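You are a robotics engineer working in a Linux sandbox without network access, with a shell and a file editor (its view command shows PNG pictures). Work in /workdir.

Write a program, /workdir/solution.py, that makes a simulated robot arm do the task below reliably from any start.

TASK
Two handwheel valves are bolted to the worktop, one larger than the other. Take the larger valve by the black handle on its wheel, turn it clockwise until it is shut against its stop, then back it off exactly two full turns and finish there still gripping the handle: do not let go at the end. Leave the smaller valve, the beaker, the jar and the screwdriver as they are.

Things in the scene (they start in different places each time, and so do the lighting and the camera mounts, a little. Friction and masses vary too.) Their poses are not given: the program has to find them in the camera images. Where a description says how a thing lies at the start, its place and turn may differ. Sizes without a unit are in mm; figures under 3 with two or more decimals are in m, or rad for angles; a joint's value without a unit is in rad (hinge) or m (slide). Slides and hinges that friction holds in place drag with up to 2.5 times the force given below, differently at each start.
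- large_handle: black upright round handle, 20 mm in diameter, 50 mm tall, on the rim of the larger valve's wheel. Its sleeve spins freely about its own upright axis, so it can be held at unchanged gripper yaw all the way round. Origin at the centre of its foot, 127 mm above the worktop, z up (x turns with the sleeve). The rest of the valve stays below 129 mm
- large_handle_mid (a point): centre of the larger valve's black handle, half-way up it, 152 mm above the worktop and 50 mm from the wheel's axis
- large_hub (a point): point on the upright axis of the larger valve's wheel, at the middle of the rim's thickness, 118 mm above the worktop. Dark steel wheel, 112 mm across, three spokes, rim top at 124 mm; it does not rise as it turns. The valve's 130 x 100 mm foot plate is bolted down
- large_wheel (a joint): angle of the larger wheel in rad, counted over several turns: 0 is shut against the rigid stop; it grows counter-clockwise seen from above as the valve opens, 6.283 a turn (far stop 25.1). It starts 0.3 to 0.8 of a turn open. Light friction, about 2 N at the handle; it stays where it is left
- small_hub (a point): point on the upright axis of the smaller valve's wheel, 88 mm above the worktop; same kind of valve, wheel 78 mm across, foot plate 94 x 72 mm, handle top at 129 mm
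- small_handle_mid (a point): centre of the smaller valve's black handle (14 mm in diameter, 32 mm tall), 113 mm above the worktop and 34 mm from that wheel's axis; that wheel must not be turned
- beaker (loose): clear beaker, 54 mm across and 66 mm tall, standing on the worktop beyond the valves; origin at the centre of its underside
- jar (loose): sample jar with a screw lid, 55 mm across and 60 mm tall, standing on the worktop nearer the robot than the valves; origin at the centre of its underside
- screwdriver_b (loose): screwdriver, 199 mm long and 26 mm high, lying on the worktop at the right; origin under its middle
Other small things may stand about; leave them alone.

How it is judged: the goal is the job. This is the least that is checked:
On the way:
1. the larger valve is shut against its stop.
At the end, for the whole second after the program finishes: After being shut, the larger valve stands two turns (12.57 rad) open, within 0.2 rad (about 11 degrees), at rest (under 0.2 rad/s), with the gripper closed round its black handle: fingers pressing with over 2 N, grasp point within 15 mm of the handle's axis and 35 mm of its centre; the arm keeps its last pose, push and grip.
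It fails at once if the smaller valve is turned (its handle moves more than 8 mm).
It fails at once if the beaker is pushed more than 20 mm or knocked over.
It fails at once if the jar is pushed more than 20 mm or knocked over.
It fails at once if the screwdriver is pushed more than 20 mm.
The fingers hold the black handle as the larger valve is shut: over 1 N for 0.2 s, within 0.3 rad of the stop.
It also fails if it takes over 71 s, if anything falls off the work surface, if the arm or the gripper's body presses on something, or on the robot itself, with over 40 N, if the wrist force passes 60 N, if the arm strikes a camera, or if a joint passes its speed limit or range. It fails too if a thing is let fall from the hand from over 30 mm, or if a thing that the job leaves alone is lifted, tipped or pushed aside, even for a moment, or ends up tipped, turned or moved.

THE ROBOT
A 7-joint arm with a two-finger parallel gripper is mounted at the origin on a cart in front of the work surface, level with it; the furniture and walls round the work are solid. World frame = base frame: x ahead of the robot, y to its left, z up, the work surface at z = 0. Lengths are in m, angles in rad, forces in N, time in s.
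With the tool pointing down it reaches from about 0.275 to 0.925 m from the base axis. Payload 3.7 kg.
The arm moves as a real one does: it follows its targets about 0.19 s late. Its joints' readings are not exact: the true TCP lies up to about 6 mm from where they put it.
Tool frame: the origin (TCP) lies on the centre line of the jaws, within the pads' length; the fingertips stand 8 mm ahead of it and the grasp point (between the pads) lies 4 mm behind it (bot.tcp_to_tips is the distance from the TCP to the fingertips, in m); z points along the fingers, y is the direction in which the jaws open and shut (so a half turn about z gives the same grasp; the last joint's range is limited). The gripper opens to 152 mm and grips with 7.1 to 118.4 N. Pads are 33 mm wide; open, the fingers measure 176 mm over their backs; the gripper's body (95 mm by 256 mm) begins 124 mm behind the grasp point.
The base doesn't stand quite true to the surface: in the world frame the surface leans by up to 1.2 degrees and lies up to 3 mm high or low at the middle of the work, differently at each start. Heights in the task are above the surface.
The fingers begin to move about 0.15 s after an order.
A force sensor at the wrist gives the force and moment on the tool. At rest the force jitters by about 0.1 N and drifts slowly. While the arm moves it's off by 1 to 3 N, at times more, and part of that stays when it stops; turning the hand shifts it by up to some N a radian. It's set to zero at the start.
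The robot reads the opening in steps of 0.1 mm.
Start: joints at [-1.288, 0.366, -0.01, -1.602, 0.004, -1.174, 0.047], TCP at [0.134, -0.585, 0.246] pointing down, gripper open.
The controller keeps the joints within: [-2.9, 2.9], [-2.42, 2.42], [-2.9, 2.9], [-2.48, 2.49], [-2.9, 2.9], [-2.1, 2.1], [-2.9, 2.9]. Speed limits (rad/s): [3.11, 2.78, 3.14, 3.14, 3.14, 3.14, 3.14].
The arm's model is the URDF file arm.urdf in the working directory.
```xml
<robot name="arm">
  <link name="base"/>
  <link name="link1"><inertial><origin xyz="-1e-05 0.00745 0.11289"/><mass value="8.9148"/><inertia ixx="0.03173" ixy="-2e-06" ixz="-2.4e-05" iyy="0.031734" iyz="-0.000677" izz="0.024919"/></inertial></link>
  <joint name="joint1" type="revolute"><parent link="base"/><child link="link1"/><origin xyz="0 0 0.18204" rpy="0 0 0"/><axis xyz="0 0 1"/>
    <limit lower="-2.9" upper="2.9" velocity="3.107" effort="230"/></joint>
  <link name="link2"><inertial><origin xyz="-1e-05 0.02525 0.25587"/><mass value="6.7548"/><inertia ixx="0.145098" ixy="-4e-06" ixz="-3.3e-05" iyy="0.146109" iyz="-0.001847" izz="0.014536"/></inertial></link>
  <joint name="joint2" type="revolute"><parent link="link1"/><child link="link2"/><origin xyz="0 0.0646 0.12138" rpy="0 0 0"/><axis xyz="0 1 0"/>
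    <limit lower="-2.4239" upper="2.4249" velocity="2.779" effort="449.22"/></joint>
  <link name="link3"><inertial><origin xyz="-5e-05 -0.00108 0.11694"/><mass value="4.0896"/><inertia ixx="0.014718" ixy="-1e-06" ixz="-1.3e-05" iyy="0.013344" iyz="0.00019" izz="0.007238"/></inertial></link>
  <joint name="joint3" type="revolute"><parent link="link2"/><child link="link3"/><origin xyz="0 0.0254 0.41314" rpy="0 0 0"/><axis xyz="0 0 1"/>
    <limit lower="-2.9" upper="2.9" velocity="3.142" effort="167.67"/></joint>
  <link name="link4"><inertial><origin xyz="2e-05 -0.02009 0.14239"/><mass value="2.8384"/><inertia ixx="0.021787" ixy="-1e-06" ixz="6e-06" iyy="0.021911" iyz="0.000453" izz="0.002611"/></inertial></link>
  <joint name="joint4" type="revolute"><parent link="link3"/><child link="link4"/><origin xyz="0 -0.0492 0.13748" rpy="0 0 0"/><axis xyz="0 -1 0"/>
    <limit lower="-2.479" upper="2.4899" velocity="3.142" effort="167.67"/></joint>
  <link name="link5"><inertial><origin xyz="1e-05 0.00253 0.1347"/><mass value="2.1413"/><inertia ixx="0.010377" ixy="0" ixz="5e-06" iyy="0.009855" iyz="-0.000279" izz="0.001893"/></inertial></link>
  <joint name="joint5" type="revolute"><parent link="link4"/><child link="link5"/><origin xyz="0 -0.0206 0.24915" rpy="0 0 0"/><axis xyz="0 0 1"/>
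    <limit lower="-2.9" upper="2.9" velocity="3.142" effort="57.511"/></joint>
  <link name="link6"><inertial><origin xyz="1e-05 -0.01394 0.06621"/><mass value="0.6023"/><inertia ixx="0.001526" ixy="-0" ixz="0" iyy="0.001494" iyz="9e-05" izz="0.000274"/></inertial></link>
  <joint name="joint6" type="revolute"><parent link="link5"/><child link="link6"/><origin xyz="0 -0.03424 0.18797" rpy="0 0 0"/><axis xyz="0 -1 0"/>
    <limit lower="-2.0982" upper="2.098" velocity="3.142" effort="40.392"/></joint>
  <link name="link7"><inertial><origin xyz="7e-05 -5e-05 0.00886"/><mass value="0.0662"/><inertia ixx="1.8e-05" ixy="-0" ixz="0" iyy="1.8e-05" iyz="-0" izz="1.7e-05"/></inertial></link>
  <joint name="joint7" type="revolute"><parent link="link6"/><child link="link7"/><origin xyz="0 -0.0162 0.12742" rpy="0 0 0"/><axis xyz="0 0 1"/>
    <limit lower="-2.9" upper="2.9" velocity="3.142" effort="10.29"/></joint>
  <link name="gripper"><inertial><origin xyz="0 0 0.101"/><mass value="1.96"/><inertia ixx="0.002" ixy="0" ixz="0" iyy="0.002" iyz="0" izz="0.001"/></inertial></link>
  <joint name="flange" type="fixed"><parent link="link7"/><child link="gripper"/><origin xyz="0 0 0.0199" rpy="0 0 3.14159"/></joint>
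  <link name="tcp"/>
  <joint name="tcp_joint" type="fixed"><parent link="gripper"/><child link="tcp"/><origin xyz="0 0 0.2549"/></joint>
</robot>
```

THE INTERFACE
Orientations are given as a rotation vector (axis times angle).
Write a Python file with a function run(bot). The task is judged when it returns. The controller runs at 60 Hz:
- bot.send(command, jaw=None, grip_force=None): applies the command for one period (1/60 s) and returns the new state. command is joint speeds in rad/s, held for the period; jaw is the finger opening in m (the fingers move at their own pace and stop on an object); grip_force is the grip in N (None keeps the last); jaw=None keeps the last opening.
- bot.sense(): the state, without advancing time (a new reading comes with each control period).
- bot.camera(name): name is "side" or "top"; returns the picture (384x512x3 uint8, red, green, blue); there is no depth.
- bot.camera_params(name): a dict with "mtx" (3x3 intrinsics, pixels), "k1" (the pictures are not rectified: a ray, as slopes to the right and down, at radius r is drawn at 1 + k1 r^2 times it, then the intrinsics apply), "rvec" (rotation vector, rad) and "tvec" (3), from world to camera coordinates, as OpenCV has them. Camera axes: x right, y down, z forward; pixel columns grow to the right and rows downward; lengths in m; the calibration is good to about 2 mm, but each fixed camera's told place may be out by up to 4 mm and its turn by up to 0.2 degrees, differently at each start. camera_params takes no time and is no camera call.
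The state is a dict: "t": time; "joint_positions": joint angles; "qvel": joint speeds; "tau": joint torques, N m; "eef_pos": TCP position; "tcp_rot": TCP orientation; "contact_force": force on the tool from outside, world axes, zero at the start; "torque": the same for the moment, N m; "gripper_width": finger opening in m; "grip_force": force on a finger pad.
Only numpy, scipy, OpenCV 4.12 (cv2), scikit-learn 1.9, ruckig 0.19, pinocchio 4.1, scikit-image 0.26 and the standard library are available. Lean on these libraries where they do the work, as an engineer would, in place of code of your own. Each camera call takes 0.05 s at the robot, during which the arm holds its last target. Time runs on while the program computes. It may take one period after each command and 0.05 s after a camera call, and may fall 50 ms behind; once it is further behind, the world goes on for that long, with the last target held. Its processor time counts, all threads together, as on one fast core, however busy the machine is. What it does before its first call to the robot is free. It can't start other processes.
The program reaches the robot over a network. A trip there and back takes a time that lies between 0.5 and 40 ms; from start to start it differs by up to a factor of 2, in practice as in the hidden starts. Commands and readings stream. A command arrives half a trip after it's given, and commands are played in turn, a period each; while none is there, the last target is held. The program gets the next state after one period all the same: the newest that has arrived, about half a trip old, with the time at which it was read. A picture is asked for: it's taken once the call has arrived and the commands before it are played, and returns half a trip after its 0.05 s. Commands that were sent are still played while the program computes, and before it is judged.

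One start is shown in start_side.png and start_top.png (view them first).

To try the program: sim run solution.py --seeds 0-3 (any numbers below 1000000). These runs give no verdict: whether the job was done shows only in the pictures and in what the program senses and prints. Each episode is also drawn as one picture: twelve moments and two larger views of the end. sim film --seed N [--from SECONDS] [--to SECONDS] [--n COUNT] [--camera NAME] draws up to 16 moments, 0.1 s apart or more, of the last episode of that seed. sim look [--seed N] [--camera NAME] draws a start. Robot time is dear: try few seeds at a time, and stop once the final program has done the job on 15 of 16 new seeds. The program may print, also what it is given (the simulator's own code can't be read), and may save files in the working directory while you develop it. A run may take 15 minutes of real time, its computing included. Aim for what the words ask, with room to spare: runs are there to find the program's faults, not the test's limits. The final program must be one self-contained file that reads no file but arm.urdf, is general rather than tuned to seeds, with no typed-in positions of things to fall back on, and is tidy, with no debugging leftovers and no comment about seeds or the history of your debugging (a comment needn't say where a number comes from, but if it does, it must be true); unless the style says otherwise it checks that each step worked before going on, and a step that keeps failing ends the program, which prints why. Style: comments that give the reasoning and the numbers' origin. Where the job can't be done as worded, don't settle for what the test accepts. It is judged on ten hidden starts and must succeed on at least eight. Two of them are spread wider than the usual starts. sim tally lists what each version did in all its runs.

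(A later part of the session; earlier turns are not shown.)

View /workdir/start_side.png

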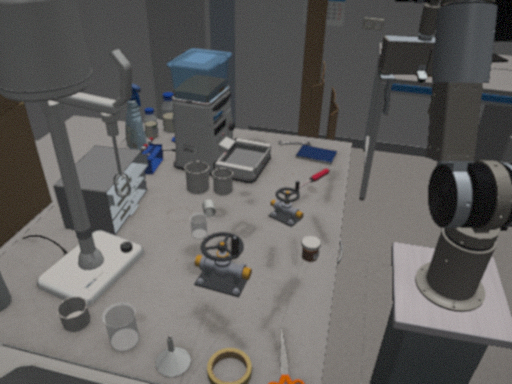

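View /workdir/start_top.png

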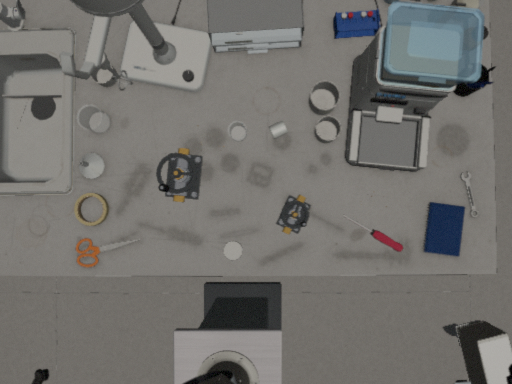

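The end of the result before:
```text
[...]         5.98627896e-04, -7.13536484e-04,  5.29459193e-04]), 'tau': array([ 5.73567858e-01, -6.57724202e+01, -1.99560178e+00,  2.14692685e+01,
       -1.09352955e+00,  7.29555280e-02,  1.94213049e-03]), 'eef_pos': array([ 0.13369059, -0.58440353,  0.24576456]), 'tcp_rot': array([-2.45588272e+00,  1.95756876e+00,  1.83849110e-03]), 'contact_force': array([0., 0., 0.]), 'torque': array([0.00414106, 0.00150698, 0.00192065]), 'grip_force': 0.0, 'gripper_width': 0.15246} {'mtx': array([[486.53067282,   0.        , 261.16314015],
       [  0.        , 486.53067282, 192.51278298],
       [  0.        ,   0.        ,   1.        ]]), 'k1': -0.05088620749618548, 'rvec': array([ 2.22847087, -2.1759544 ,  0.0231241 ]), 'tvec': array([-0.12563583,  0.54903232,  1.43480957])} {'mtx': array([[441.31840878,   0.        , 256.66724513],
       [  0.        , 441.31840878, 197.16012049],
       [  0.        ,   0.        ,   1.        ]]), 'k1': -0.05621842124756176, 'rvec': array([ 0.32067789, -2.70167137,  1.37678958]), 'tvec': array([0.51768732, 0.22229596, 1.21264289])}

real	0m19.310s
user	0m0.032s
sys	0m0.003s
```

```bash
cd /workdir; i=0; for f in 94221599 102056723 88161262 96343024 94568663 96612659 125635833 123000654 101764797 95163433 111012240 107920886; do mv data/$f.pkl data/s$i.pkl; i=$((i+1)); done
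cat > v0.py <<'E'
import pickle,cv2,numpy as np
def proj(p,P):
    R=cv2.Rodrigues(p['rvec'])[0]; c=P@R.T+p['tvec']; s=c[...,:2]/c[...,2:]
    s=s*(1+p['k1']*(s**2).sum(-1,keepdims=True)); K=p['mtx']; return s*[K[0,0],K[1,1]]+K[:2,2]
T=[];S=[]
for s in range(12):
    d=pickle.load(open(f'data/s{s}.pkl','rb'))
    for n in('top','side'):
        p=d[n+'_p'];print(n,(-cv2.Rodrigues(p['rvec'])[0].T@p['tvec']).round(3),np.std(d[n][0].astype(float)-d[n][1]).round(1),end=' ')
    print()
    T.append(cv2.resize(np.mean(d['top'],0).astype(np.uint8)[80:280,110:400],None,fx=2,fy=2,interpolation=cv2.INTER_CUBIC))
    S.append(cv2.resize(np.mean(d['side'],0).astype(np.uint8)[130:330,90:380],None,fx=2,fy=2,interpolation=cv2.INTER_CUBIC))
for n,L in(('t',T),('s',S)): cv2.imwrite(n+'.png',np.vstack([np.hstack(L[i:i+3]) for i in range(0,12,3)]))
E
python3 v0.py
```

View /workdir/t.png

View /workdir/s.png

```text
top [ 0.504 -0.106  1.428] 2.1 side [0.306 0.949 0.868] 4.2 
top [ 0.529 -0.1    1.423] 2.1 side [0.338 0.964 0.879] 4.1 
top [ 0.485 -0.128  1.448] 2.1 side [0.325 0.945 0.885] 4.1 
top [ 0.477 -0.117  1.44 ] 2.1 side [0.288 0.949 0.866] 4.4 
top [ 0.524 -0.097  1.423] 2.2 side [0.324 0.968 0.88 ] 4.1 
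top [ 0.481 -0.127  1.449] 2.2 side [0.337 0.939 0.878] 4.3 
top [ 0.509 -0.125  1.449] 2.2 side [0.322 0.947 0.887] 4.4 
top [ 0.494 -0.113  1.418] 2.2 side [0.3   0.924 0.862] 4.0 
top [ 0.49  -0.092  1.44 ] 2.1 side [0.34  0.97  0.868] 4.2 
top [ 0.495 -0.098  1.448] 2.2 side [0.336 0.944 0.857] 4.0 
top [ 0.514 -0.116  1.454] 2.0 side [0.332 0.97  0.865] 4.0 
top [ 0.472 -0.094  1.416] 2.1 side [0.304 0.961 0.845] 4.1
```

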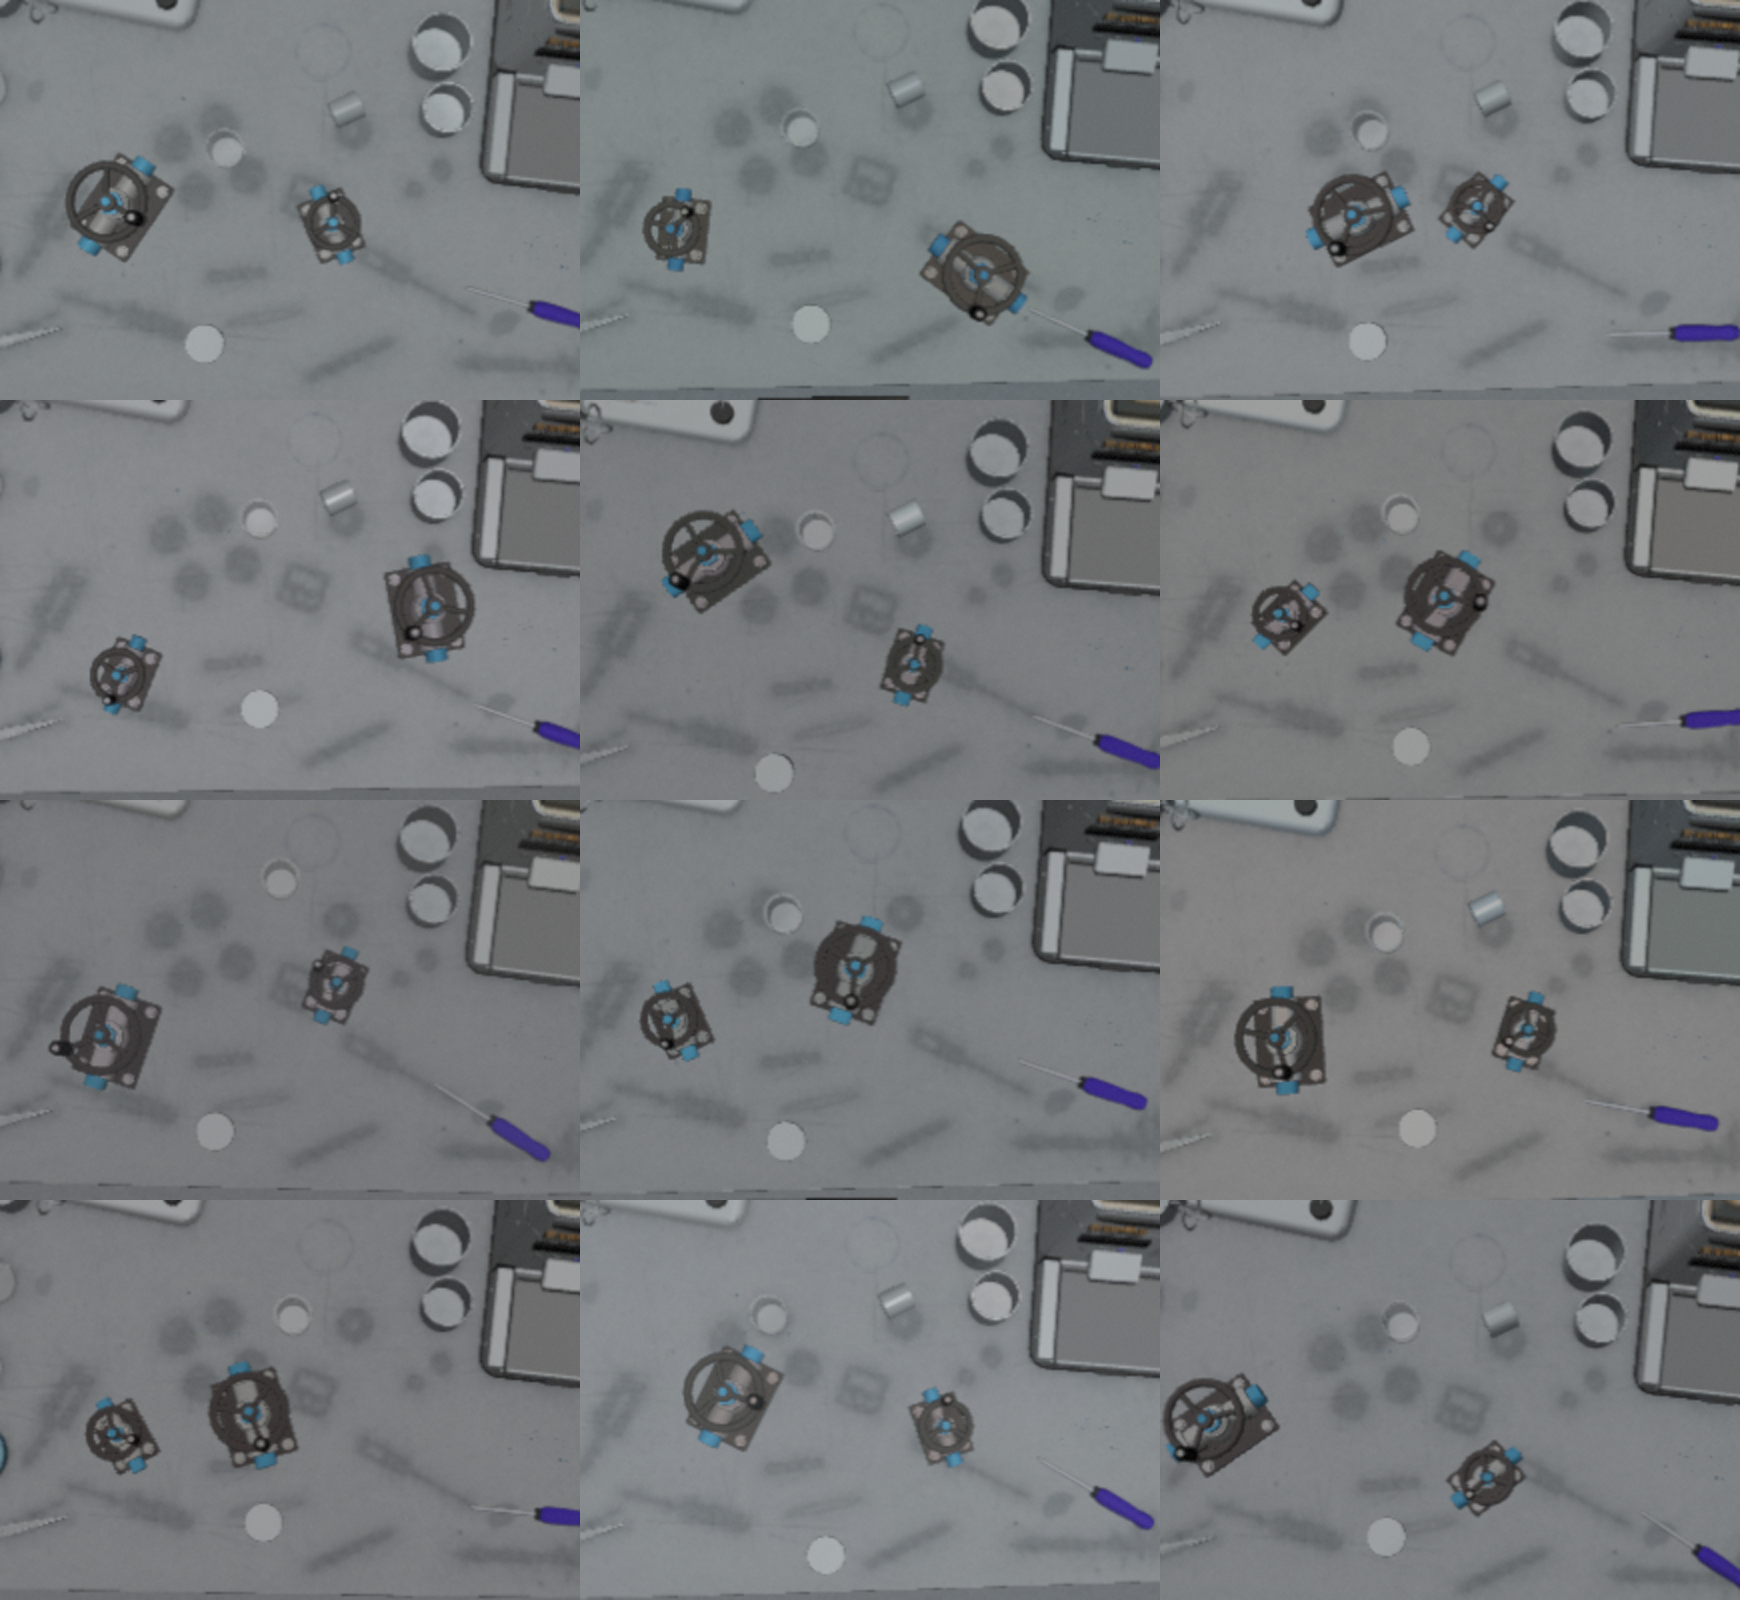

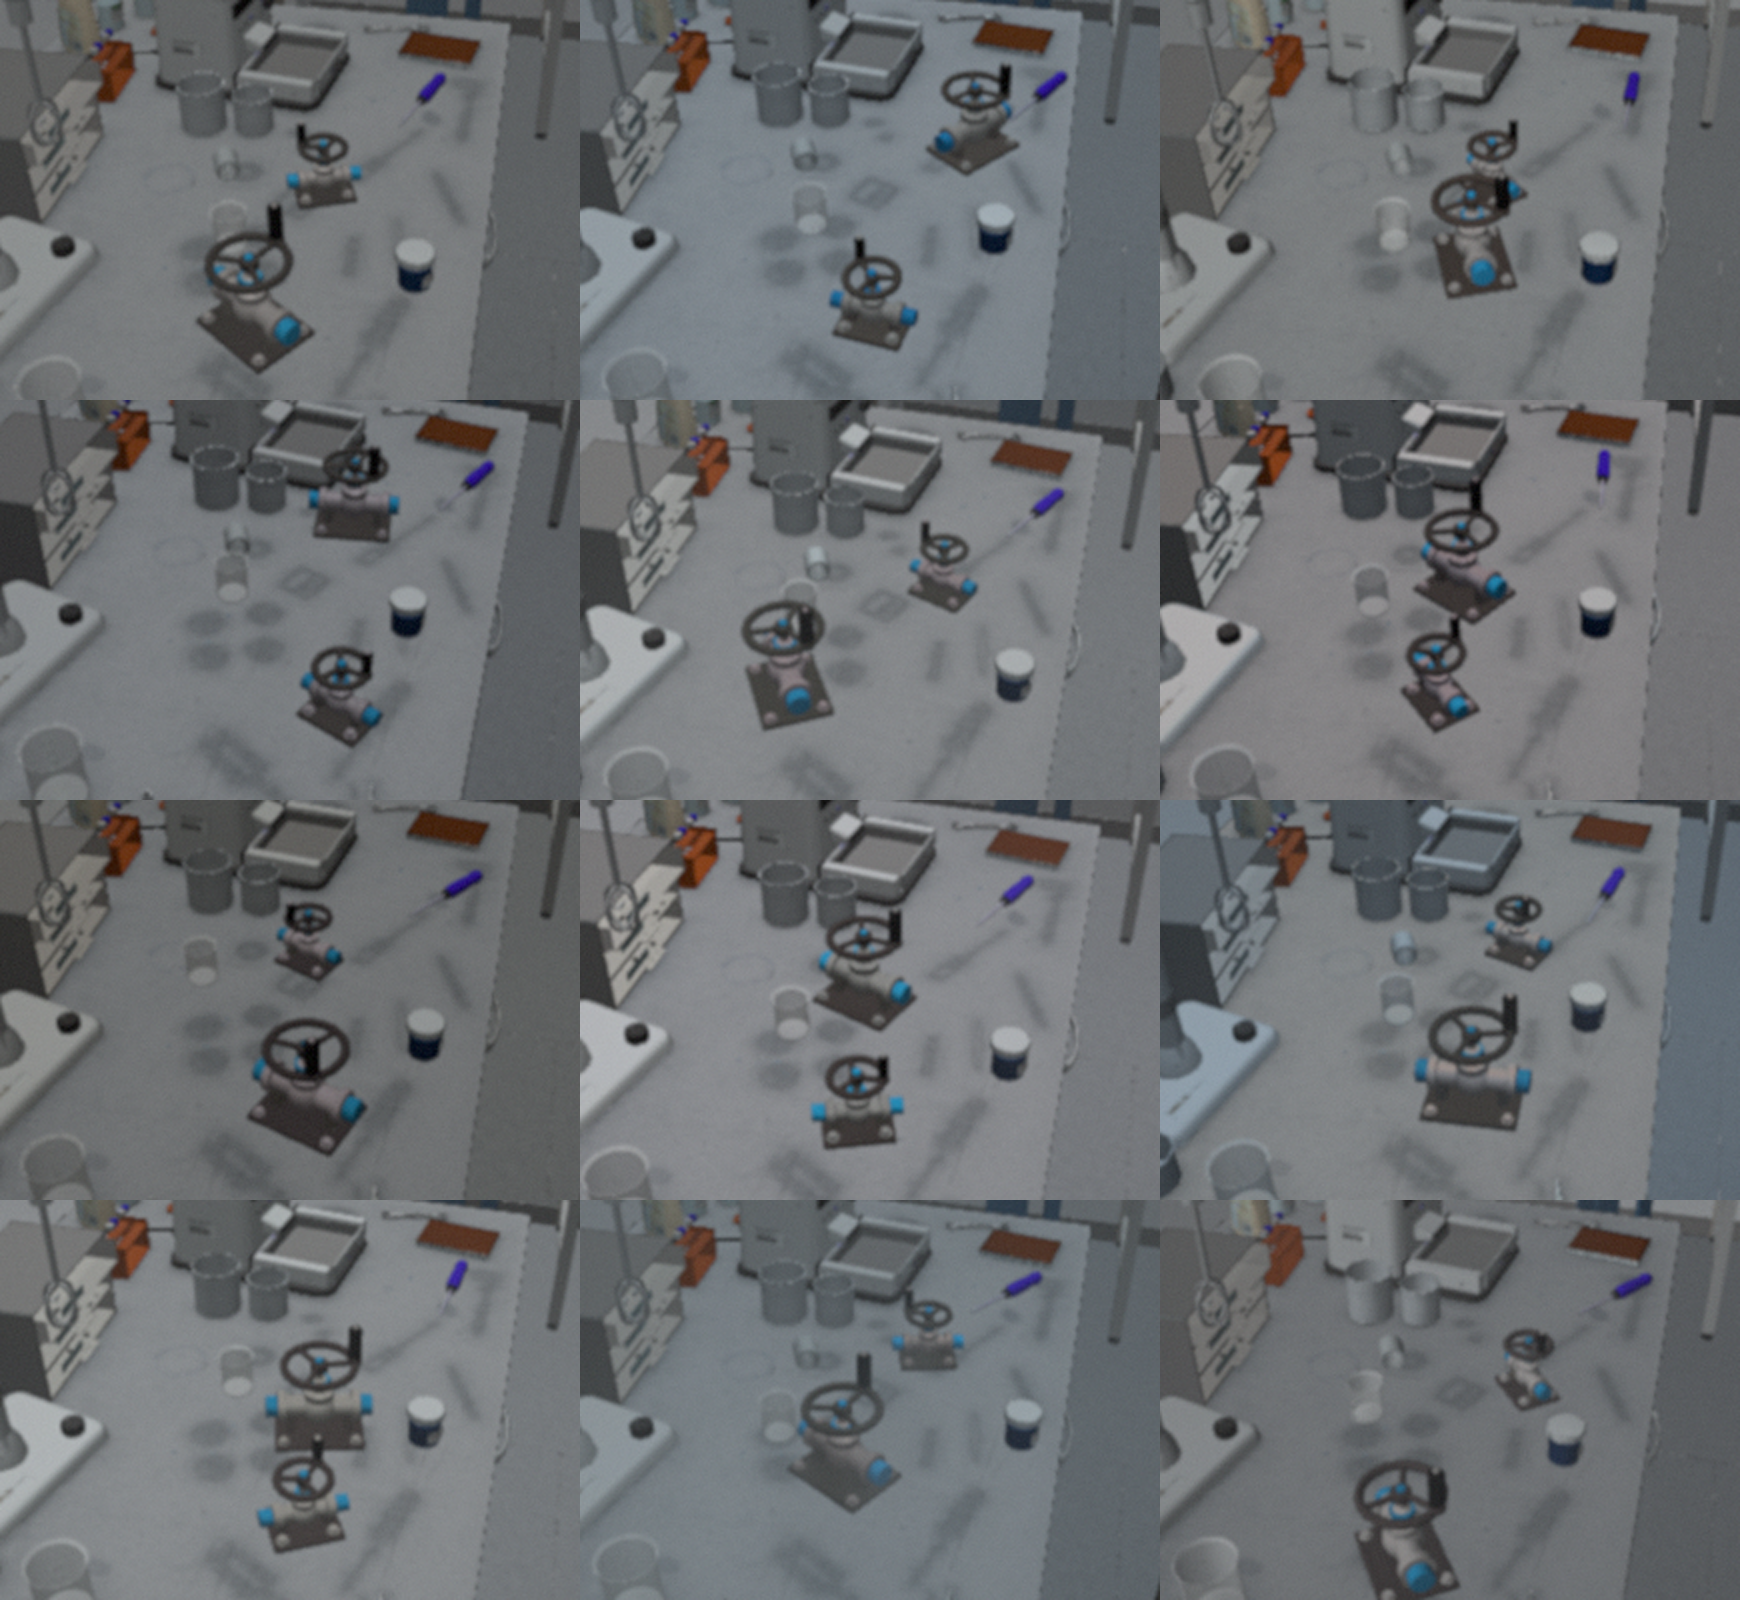

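```bash
cd /workdir; cat > v1.py <<'E'
import pickle,cv2,numpy as np
from scipy import ndimage as ni
def proj(p,P):
    R=cv2.Rodrigues(p['rvec'])[0]; c=P@R.T+p['tvec']; s=c[...,:2]/c[...,2:]
    s=s*(1+p['k1']*(s**2).sum(-1,keepdims=True)); K=p['mtx']; return s*[K[0,0],K[1,1]]+K[:2,2]
def rect(im,p,xs,ys,z):
    X,Y=np.meshgrid(xs,ys,indexing='ij'); uv=proj(p,np.stack([X,Y,X*0+z],-1)).astype('f')
    return cv2.remap(im,uv,None,cv2.INTER_CUBIC,borderMode=cv2.BORDER_REPLICATE)
def ring(r,w,st=.002):
    g=np.arange(-40,41)*st; k=(abs(np.hypot(*np.meshgrid(g,g))-r)<=w).astype('f'); return k/k.sum()
L=[]
for s in range(12):
    d=pickle.load(open(f'data/s{s}.pkl','rb'))
    xs=np.arange(.25,.9,.002);ys=np.arange(-.6,.5,.002); sc=[]
    for n in('top','side'):
        im=np.mean(d[n],0).astype('f'); g=np.log(im.mean(2)+5)
        r=rect(g,d[n+'_p'],xs,ys,.118)
        sc.append(cv2.filter2D(r,-1,.5*ring(.038,.002)+.5*ring(.062,.002)-ring(.05,.003)))
    t=np.minimum(sc[0],ni.maximum_filter(sc[1],11)); i,j=np.unravel_index(t.argmax(),t.shape)
    t2=t.copy();t2[i-15:i+15,j-15:j+15]=0
    print(s,xs[i].round(3),ys[j].round(3),sc[0][i,j],sc[1][i,j],t.max(),t2.max())
    L.append(np.hstack([rect(np.mean(d[n],0).astype('f'),d[n+'_p'],xs[i]-np.linspace(-.1,.1,280),ys[j]-np.linspace(-.1,.1,280),.118) for n in('top','side')]))
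cv2.imwrite('m.png',np.clip(1.7*np.vstack([np.hstack(L[i:i+3]) for i in range(0,12,3)])[...,::-1],0,255).astype('uint8'))
E
python3 v1.py
```

View /workdir/m.png

```text
0 0.598 0.172 0.49253386 0.4258592 0.49253386 0.18247361
1 0.472 -0.242 0.3732205 0.25569296 0.3732205 0.15571766
2 0.57 0.044 0.41095632 0.23996323 0.41095632 0.1970044
3 0.566 -0.284 0.33531737 0.19355881 0.32089773 0.1539795
4 0.682 0.126 0.42358917 0.2571717 0.4106678 0.14436513
5 0.6 -0.084 0.37593257 0.55636054 0.37593257 0.17318124
6 0.528 0.166 0.43693367 0.51541495 0.43693367 0.17564967
7 0.62 -0.094 0.35851467 0.51189876 0.35851467 0.15671048
8 0.554 0.138 0.48152193 0.5345406 0.48152193 0.14905262
9 0.574 -0.016 0.38392764 0.12021361 0.38392764 0.14073026
10 0.602 0.092 0.31160477 0.33536908 0.31160477 0.12504339
11 0.576 0.244 0.59020466 -0.051845808 0.43478185 0.13491677
```

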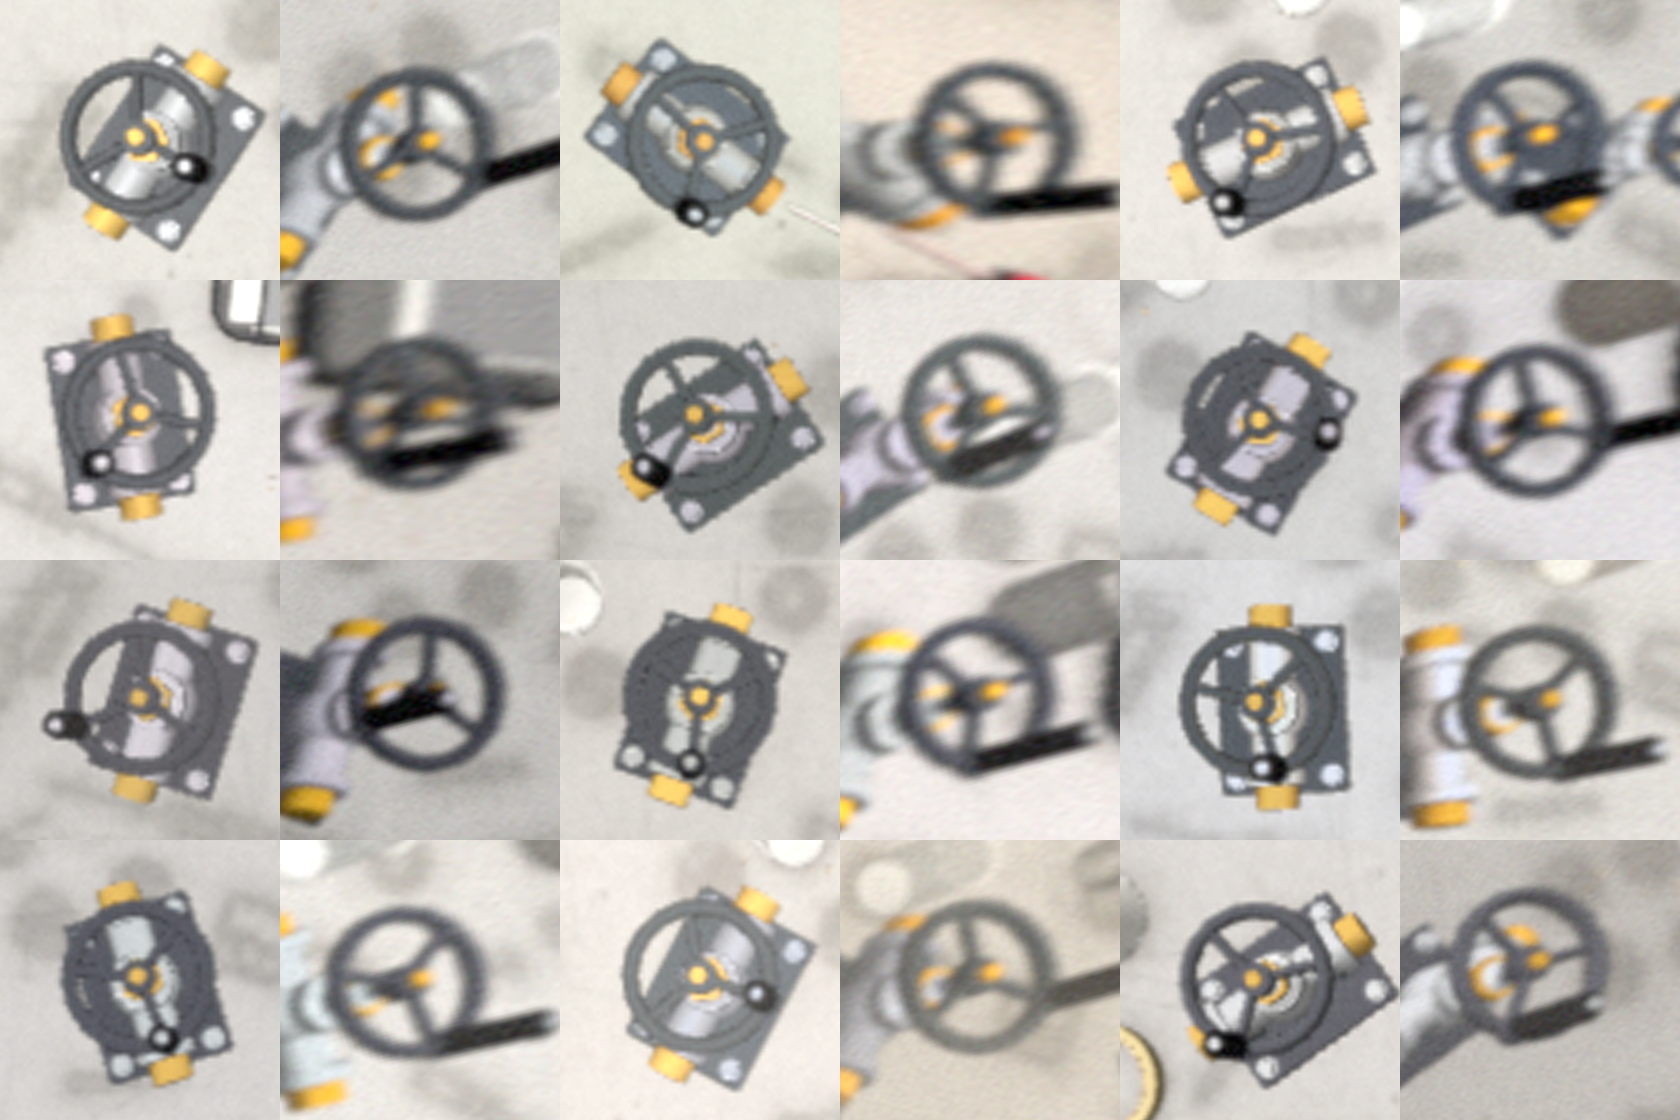

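```bash
cd /workdir; python3 -c "
import pickle,cv2,numpy as np
d=pickle.load(open('data/s4.pkl','rb'))
cv2.imwrite('m.png',np.vstack([cv2.resize(np.clip(np.mean(d[n],0)*1.4,0,255).astype('uint8')[:300,:,::-1],None,fx=3,fy=3,interpolation=cv2.INTER_CUBIC) for n in('top','side')]))"
```

View /workdir/m.png

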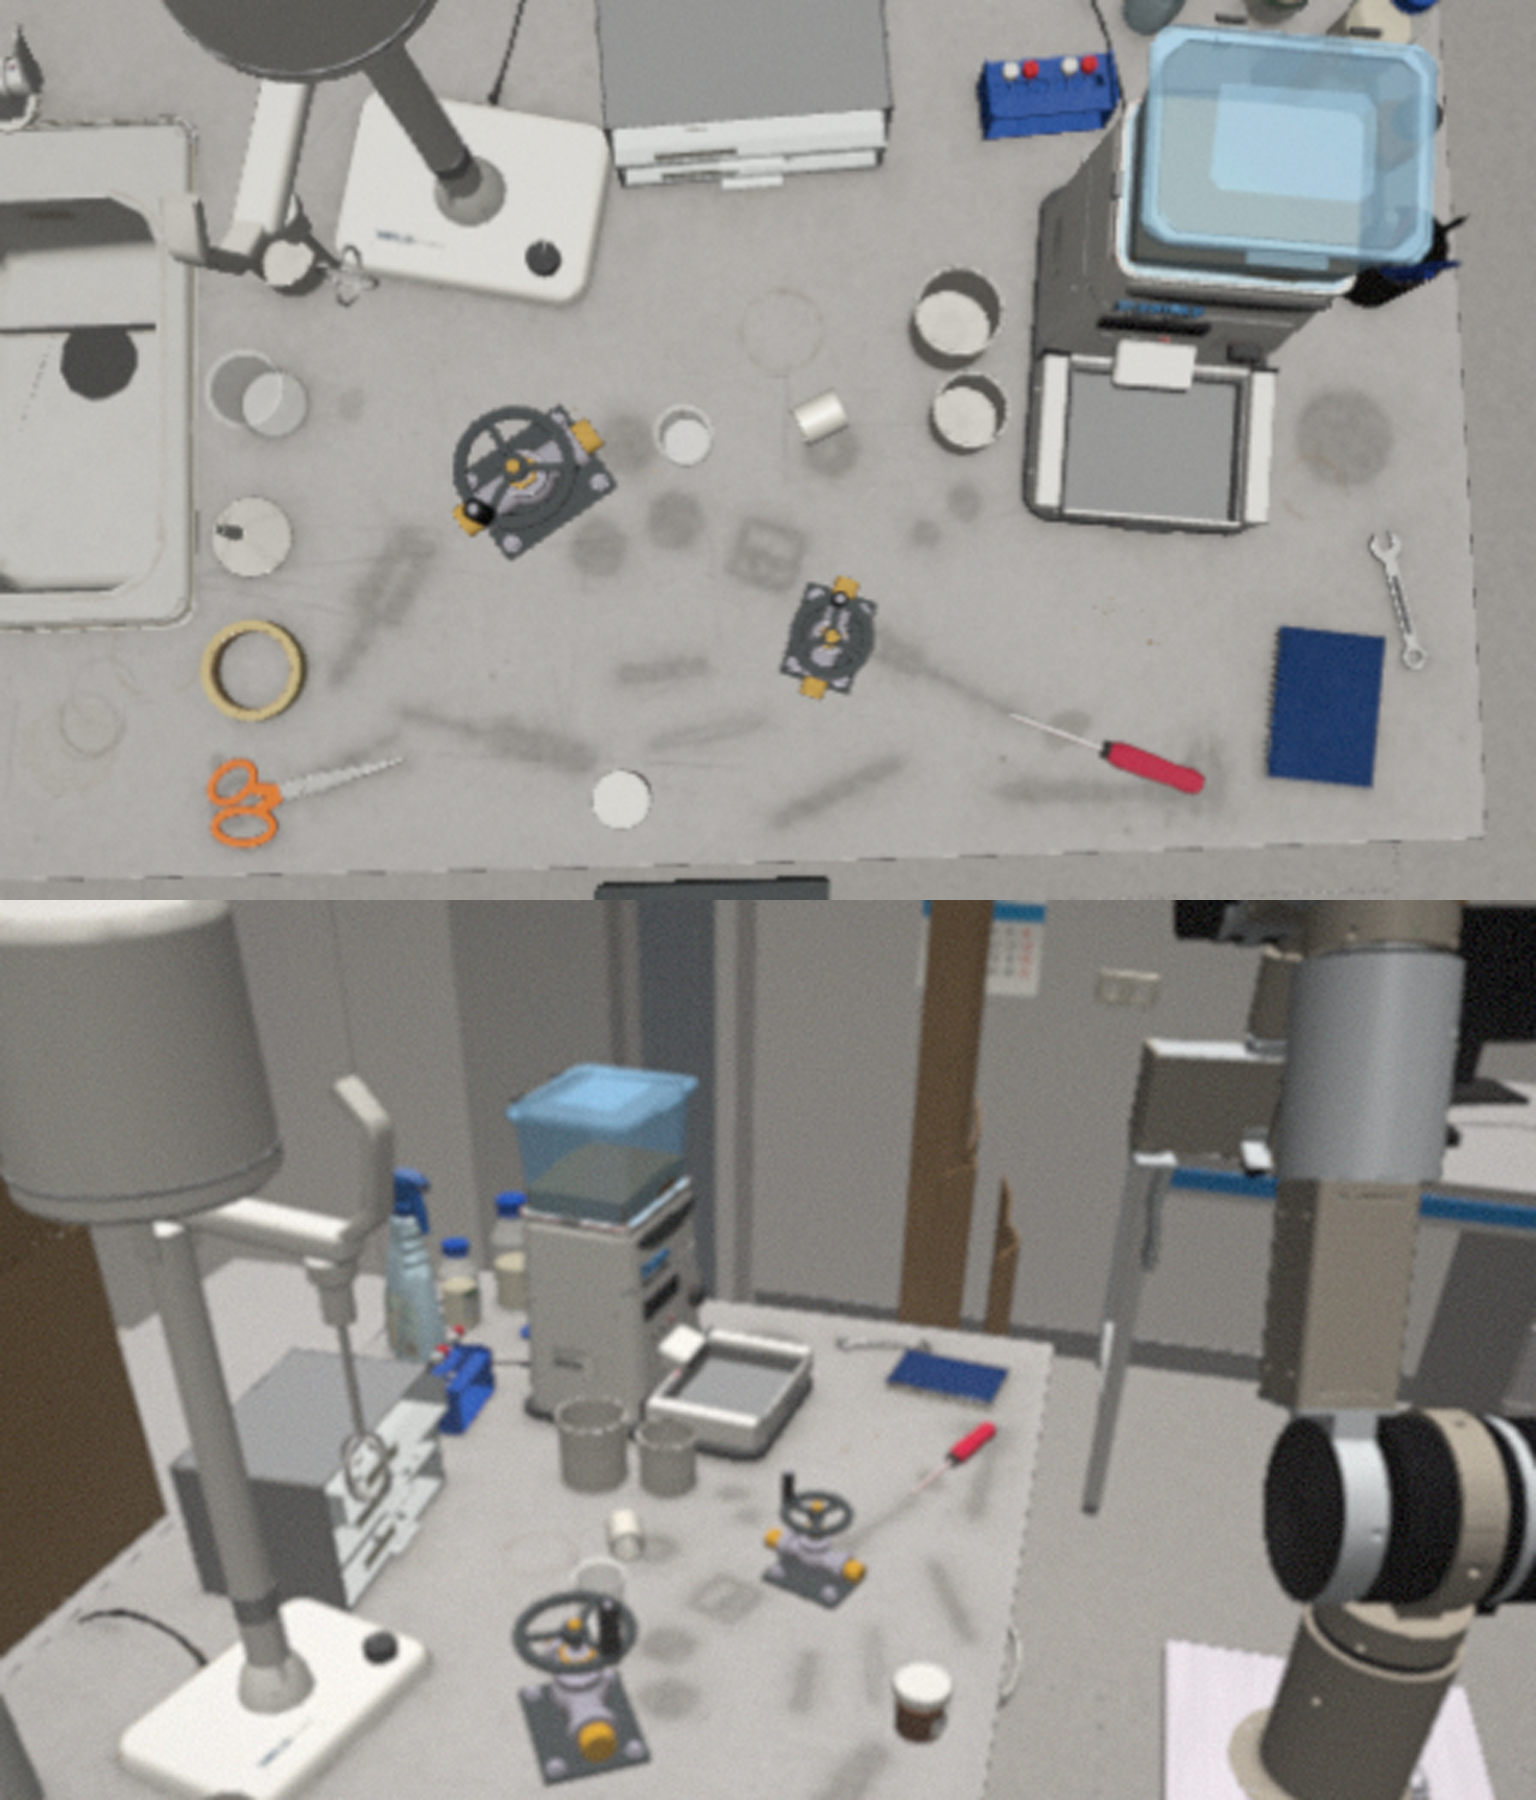

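```bash
cd /workdir; cat > tri.py <<'E'
import pickle,cv2,numpy as np
from scipy.optimize import least_squares
def proj(p,P):
    R=cv2.Rodrigues(p['rvec'])[0]; c=P@R.T+p['tvec']; s=c[...,:2]/c[...,2:]
    s=s*(1+p['k1']*(s**2).sum(-1,keepdims=True)); K=p['mtx']; return s*[K[0,0],K[1,1]]+K[:2,2]
d=pickle.load(open('data/s4.pkl','rb'))
for n,a,b in [('whisk',(350,278),(365,1475)),('chuck',(287,262),(330,1272)),('armend',(245,245),(345,1235)),('lever',(180,205),(348,1080)),('lever2',(188,258),(380,1120)),('motor',(310,78),(275,1165)),('disp',(1125,272),(630,1232)),('disptop',(1155,238),(640,1125))]:
    r=least_squares(lambda P:np.r_[proj(d['top_p'],P)-np.array(a)/3,proj(d['side_p'],P)-(np.array(b)-[0,900])/3],[.7,0,.2]);print(n,r.x.round(3),np.hypot(*r.x[:2]).round(3),r.cost.round(1))
E
python3 tri.py
```

```text
whisk [0.811 0.217 0.316] 0.84 0.6
chuck [0.795 0.218 0.482] 0.824 81.8
armend [0.786 0.228 0.519] 0.818 9.7
lever [0.775 0.224 0.626] 0.807 0.4
lever2 [0.752 0.229 0.603] 0.786 1.4
motor [0.876 0.176 0.542] 0.894 0.7
disp [ 0.808 -0.391  0.273] 0.898 0.2
disptop [ 0.797 -0.38   0.405] 0.883 1.4
```

```bash
cd /workdir; cat > solution.py <<'E'
"""Shut the larger handwheel valve, back it off two turns and keep hold of its handle."""
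import cv2
import numpy as np
import pinocchio as pin
from ruckig import InputParameter, Ruckig, Trajectory
from scipy import ndimage
from scipy.spatial.transform import Rotation

DT = 1 / 60
TURN = 2 * np.pi
UP = np.array([0.0, 0.0, 1.0])

CRANK = 0.050
RIM_Z = 0.118
CAP_Z = 0.128
HANDLE_FOOT_Z = 0.127
HANDLE_TOP_Z = 0.177
HANDLE_WIDTH = 0.020
GRASP_BEHIND_TCP = 0.004
ARM_LAG = 0.19

GRASP_Z = 0.159
TRAVEL_Z = 0.235
JAW_OPEN = 0.060
GRIP = 50.0
WRIST_REACH = 0.65
WRIST_TO_TCP = 0.402


class StepFailed(Exception):
    pass


def outward(angle):
    return np.stack([np.cos(angle), np.sin(angle), np.zeros_like(angle)], axis=-1)


def bearing(v):
    return np.arctan2(v[1], v[0])


def wrap(angle):
    return (angle + np.pi) % TURN - np.pi


class View:
    def __init__(self, bot, name, frames):
        self.rgb = np.mean([bot.camera(name) for _ in range(frames)], axis=0, dtype=np.float32)
        self.light = np.log(self.rgb.mean(axis=2) + 5)
        self.brass = (self.rgb[..., 0] - self.rgb[..., 2]) / np.median(self.rgb[::4, ::4])
        self.params = bot.camera_params(name)

    def sample(self, image, points):
        p = self.params
        cam = points @ Rotation.from_rotvec(p["rvec"]).as_matrix().T + p["tvec"]
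        slope = cam[..., :2] / cam[..., 2:]
        slope *= 1 + p["k1"] * np.sum(slope ** 2, axis=-1, keepdims=True)
        mtx = np.asarray(p["mtx"])
        pixel = slope @ mtx[:2, :2].T + mtx[:2, 2]
        return cv2.remap(image, pixel.astype(np.float32), None, cv2.INTER_CUBIC,
                         borderMode=cv2.BORDER_REPLICATE)


def level_grid(centre, half_x, half_y, z, step):
    x, y = np.meshgrid(np.arange(-half_x, half_x, step), np.arange(-half_y, half_y, step), indexing="ij")
    return np.stack([centre[0] + x, centre[1] + y, np.full_like(x, z)], axis=-1)


def band_filter(image, step, bands):
    n = int(np.ceil(max(outer for _, outer, _ in bands) / step))
    radius = step * np.hypot(*np.mgrid[-n:n + 1, -n:n + 1])
    kernel = np.zeros(radius.shape, np.float32)
    for inner, outer, weight in bands:
        band = (radius >= inner) & (radius <= outer)
        kernel[band] += weight / band.sum()
    return cv2.filter2D(image, -1, kernel)


def peak(grid, score):
    index = np.unravel_index(np.argmax(score), score.shape)
    return grid[index], score[index]


def find_rim(top, side):
    step = 0.002
    grid = level_grid((0.6, 0.0), 0.325, 0.6, RIM_Z, step)
    bands = [(0.036, 0.040, 0.5), (0.047, 0.053, -1.0), (0.060, 0.064, 0.5)]
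    above, aside = (band_filter(v.sample(v.light, grid), step, bands) for v in (top, side))
    return peak(grid, np.minimum(above, ndimage.maximum_filter(aside, 17)))


def find_dot(view, image, near, z, within, bands):
    step = 0.0005
    grid = level_grid(near, 0.03, 0.03, z, step)
    score = band_filter(view.sample(image, grid), step, bands)
    score[np.linalg.norm(grid[..., :2] - near[:2], axis=-1) > within] = -np.inf
    return peak(grid, score)


def find_handle_angle(views_and_hubs):
    angles = np.radians(np.arange(0, 360, 2.0))
    heights = np.linspace(HANDLE_FOOT_Z + 0.005, HANDLE_TOP_Z - 0.005, 6)
    body = (0.006 * outward(np.arange(8) * TURN / 8) + heights[:, None, None] * UP).reshape(-1, 3)
    light = sum(view.sample(view.light, hub * [1, 1, 0] + CRANK * outward(angles)[:, None] + body).mean(axis=1)
                for view, hub in views_and_hubs)
    return angles[np.argmin(light)]


def find_valve(bot):
    for frames in (3, 6, 9):
        top, side = View(bot, "top", frames), View(bot, "side", frames)
        rim, rim_score = find_rim(top, side)
        hub, cap_score = find_dot(top, top.brass, rim, CAP_Z, 0.006, [(0, 0.006, 1.0), (0.008, 0.011, -1.0)])
        angle = find_handle_angle([(top, hub), (side, hub)])
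        handle, screw_score = find_dot(top, top.light, hub + CRANK * outward(angle), HANDLE_TOP_Z, 0.015,
                                       [(0, 0.003, 0.5), (0.0055, 0.009, -1.0), (0.012, 0.015, 0.5)])
        crank = np.linalg.norm((handle - hub)[:2])
        print(f"hub {hub[:2].round(4)} angle {np.degrees(bearing(handle-hub)):.1f} coarse {np.degrees(wrap(angle)):.0f} crank {1000*crank:.1f} scores {rim_score:.2f} {cap_score:.2f} {screw_score:.2f}")
        if abs(crank - CRANK) < 0.004:
            return hub, bearing(handle - hub)
    raise StepFailed("no valve")


class Arm:
    def __init__(self, bot):
        self.model = pin.buildModelFromUrdf("arm.urdf")
        self.data = self.model.createData()
        self.frame = self.model.getFrameId("tcp")
        self.bot = bot
        self.state = bot.sense()
        self.q = np.array(self.state["joint_positions"])
        pose = self.target_pose()
        self.target, self.rotation = pose.translation.copy(), pose.rotation.copy()
        self.zero = np.zeros(6)

    def target_pose(self):
        pin.framesForwardKinematics(self.model, self.data, self.q)
        return self.data.oMf[self.frame]

    @property
    def position(self):
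        return np.array(self.state["eef_pos"])

    @property
    def wrench(self):
        return np.r_[self.state["contact_force"], self.state["torque"]] - self.zero

    @property
    def force(self):
        return self.wrench[:3]

    def step(self, target, **gripper):
        self.target = np.array(target)
        pose = self.target_pose()
        error = np.r_[self.target - pose.translation, pin.log3(self.rotation @ pose.rotation.T)]
        jacobian = pin.computeFrameJacobian(self.model, self.data, self.q, self.frame, pin.LOCAL_WORLD_ALIGNED)
        jacobian[:, 2] = 0
        speed = np.linalg.lstsq(jacobian, error / DT, rcond=1e-3)[0]
        speed /= max(1.0, np.max(np.abs(speed) / (0.5 * self.model.velocityLimit)))
        self.q += speed * DT
        self.state = self.bot.send(speed, **gripper)

    def hold(self, seconds, **gripper):
        readings = []
        for _ in range(round(seconds / DT)):
            self.step(self.target, **gripper)
            readings.append(self.wrench)
        return np.mean(readings, axis=0)

    def move(self, goal, rotation, speed, force_limit):
        start, end = (np.array([np.hypot(*p[:2]), bearing(p), p[2]]) for p in (self.target, goal))
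        first_rotation = self.rotation
        twist = pin.log3(rotation @ first_rotation.T)
        length = max(np.linalg.norm((end - start) * [1, end[0], 1]), 0.3 * np.linalg.norm(twist), 1e-4)
        for s in profile(length, speed, 2 * speed) / length:
            radius, azimuth, z = start + s * (end - start)
            self.rotation = pin.exp3(s * twist) @ first_rotation
            self.step(radius * outward(azimuth) + z * UP)
            if np.linalg.norm(self.force) > force_limit:
                return False
        return True


def profile(length, speed, acceleration):
    request, trajectory = InputParameter(1), Trajectory(1)
    request.current_position, request.target_position = [0.0], [length]
    request.max_velocity, request.max_acceleration, request.max_jerk = [speed], [acceleration], [5 * acceleration]
    Ruckig(1).calculate(request, trajectory)
    times = np.arange(DT, trajectory.duration + DT, DT)
    return np.array([trajectory.at_time(min(t, trajectory.duration))[0][0] for t in times])


def hand_rotation(hub):
    lean = np.arcsin(np.clip((np.hypot(*hub[:2]) + CRANK - WRIST_REACH) / WRIST_TO_TCP, 0, 0.3))
    return Rotation.from_euler("ZYX", [bearing(hub), -lean, np.pi]).as_matrix()


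def run(bot):
    arm = Arm(bot)
    hub, angle = find_valve(bot)
    R = hand_rotation(hub)
    g = hub * [1, 1, 0] + CRANK * outward(angle) + GRASP_BEHIND_TCP * R[:, 2]
    arm.hold(DT, jaw=JAW_OPEN, grip_force=10)
    print(arm.move(g + TRAVEL_Z * UP, R, 0.35, 25), arm.state['t'])
    arm.hold(0.5); arm.zero += arm.hold(0.2)
    print(arm.move(g + GRASP_Z * UP, R, 0.04, 8), arm.state['t'])
    arm.hold(0.5); arm.zero += arm.hold(0.2)
    for i in range(210):
        arm.step(arm.target + 0.0003 * DT * arm.force, jaw=max(0, JAW_OPEN - 0.025 * i * DT), grip_force=10 if i < 160 else GRIP)
    print('gripped', arm.state['t'])
    p = arm.target.copy()
    for ax in (R[:, 1], outward(angle), UP):
        for i in range(120):
            arm.step(p + 0.001 * np.sin(i / 120 * TURN) * ax)
    arm.hold(.3)
    print('turn', arm.state['t'])
    c = arm.target - CRANK * outward(angle)
    for i in range(1500):
        angle -= 0.25 * DT * min(1, i / 30)
        u = outward(bearing(arm.position - c)); t = np.cross(UP, u); F = arm.force
        c += 0.0002 * DT * (F - t * (F @ t))
        arm.step(c + CRANK * outward(angle))
        if F @ t > 12 or np.linalg.norm(F) > 30: break
    print('stop', arm.state['t'])
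    arm.hold(1)
    a0 = angle
    for s in profile(2 * TURN, 0.7, 0.7):
        u = outward(bearing(arm.position - c)); t = np.cross(UP, u); F = arm.force
        c += 0.0002 * DT * (F - t * (F @ t))
        arm.step(c + CRANK * outward(a0 + s))
        if np.linalg.norm(F) > 45: break
    arm.hold(1)
E
cat > wrap.txt <<'E'

_run = run
def run(bot):
    import pickle
    log=[]; pics={}
    class B:
        tcp_to_tips=bot.tcp_to_tips
        def sense(s): return bot.sense()
        def camera(s,n):
            im=bot.camera(n); pics.setdefault(n,[]).append(im); return im
        def camera_params(s,n):
            pics[n+'_p']=bot.camera_params(n); return pics[n+'_p']
        def send(s,c,**k):
            st=bot.send(c,**k); log.append(dict(st,cmd=np.array(c))); return st
    try: _run(B())
    finally:
        f='logs/%d.pkl'%abs(int(bot.camera_params('top')['tvec'][0]*1e9)); pickle.dump((log,pics),open(f,'wb')); print(f)
E
cat > vt.py <<'E'
import pickle,glob,time,solution as S
for f in sorted(glob.glob('data/*.pkl')):
    d=pickle.load(open(f,'rb'))
    class B:
        i=0
        def camera(s,n): s.i+=1; return d[n][s.i%3]
        def camera_params(s,n): return d[n+'_p']
    t=time.process_time(); print(f,end=' ')
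    try: S.find_valve(B())
    except S.StepFailed as e: print('FAIL',e)
print(time.process_time()-t)
E
mkdir -p logs; python3 vt.py
```

```text
data/s0.pkl hub [0.5995 0.1735] angle -117.7 coarse -126 crank 52.5 scores 0.49 0.62 0.85
data/s1.pkl hub [ 0.471 -0.244] angle 164.7 coarse 164 crank 48.3 scores 0.37 0.56 1.01
data/s10.pkl hub [0.6045 0.092 ] angle -108.2 coarse -108 crank 51.1 scores 0.31 0.57 0.55
data/s11.pkl hub [0.5755 0.2455] angle 164.9 coarse 168 crank 49.6 scores 0.44 0.55 0.99
data/s2.pkl hub [0.5705 0.045 ] angle 162.4 coarse 162 crank 49.4 scores 0.41 0.61 1.00
data/s3.pkl hub [ 0.571 -0.283] angle 137.9 coarse 138 crank 52.1 scores 0.32 0.58 0.71
data/s4.pkl hub [0.6845 0.128 ] angle 149.1 coarse 154 crank 49.5 scores 0.41 0.57 0.77
data/s5.pkl hub [ 0.5995 -0.084 ] angle -106.7 coarse -108 crank 50.2 scores 0.37 0.56 0.72
data/s6.pkl hub [0.5295 0.1645] angle 113.3 coarse 110 crank 49.5 scores 0.43 0.49 0.65
data/s7.pkl hub [ 0.622 -0.094] angle 173.9 coarse 172 crank 51.3 scores 0.36 0.59 0.79
data/s8.pkl hub [0.552 0.14 ] angle -160.5 coarse -158 crank 50.2 scores 0.48 0.55 0.77
data/s9.pkl hub [ 0.576 -0.015] angle -156.0 coarse -156 crank 50.0 scores 0.38 0.53 0.90
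0.07672220000000007
```

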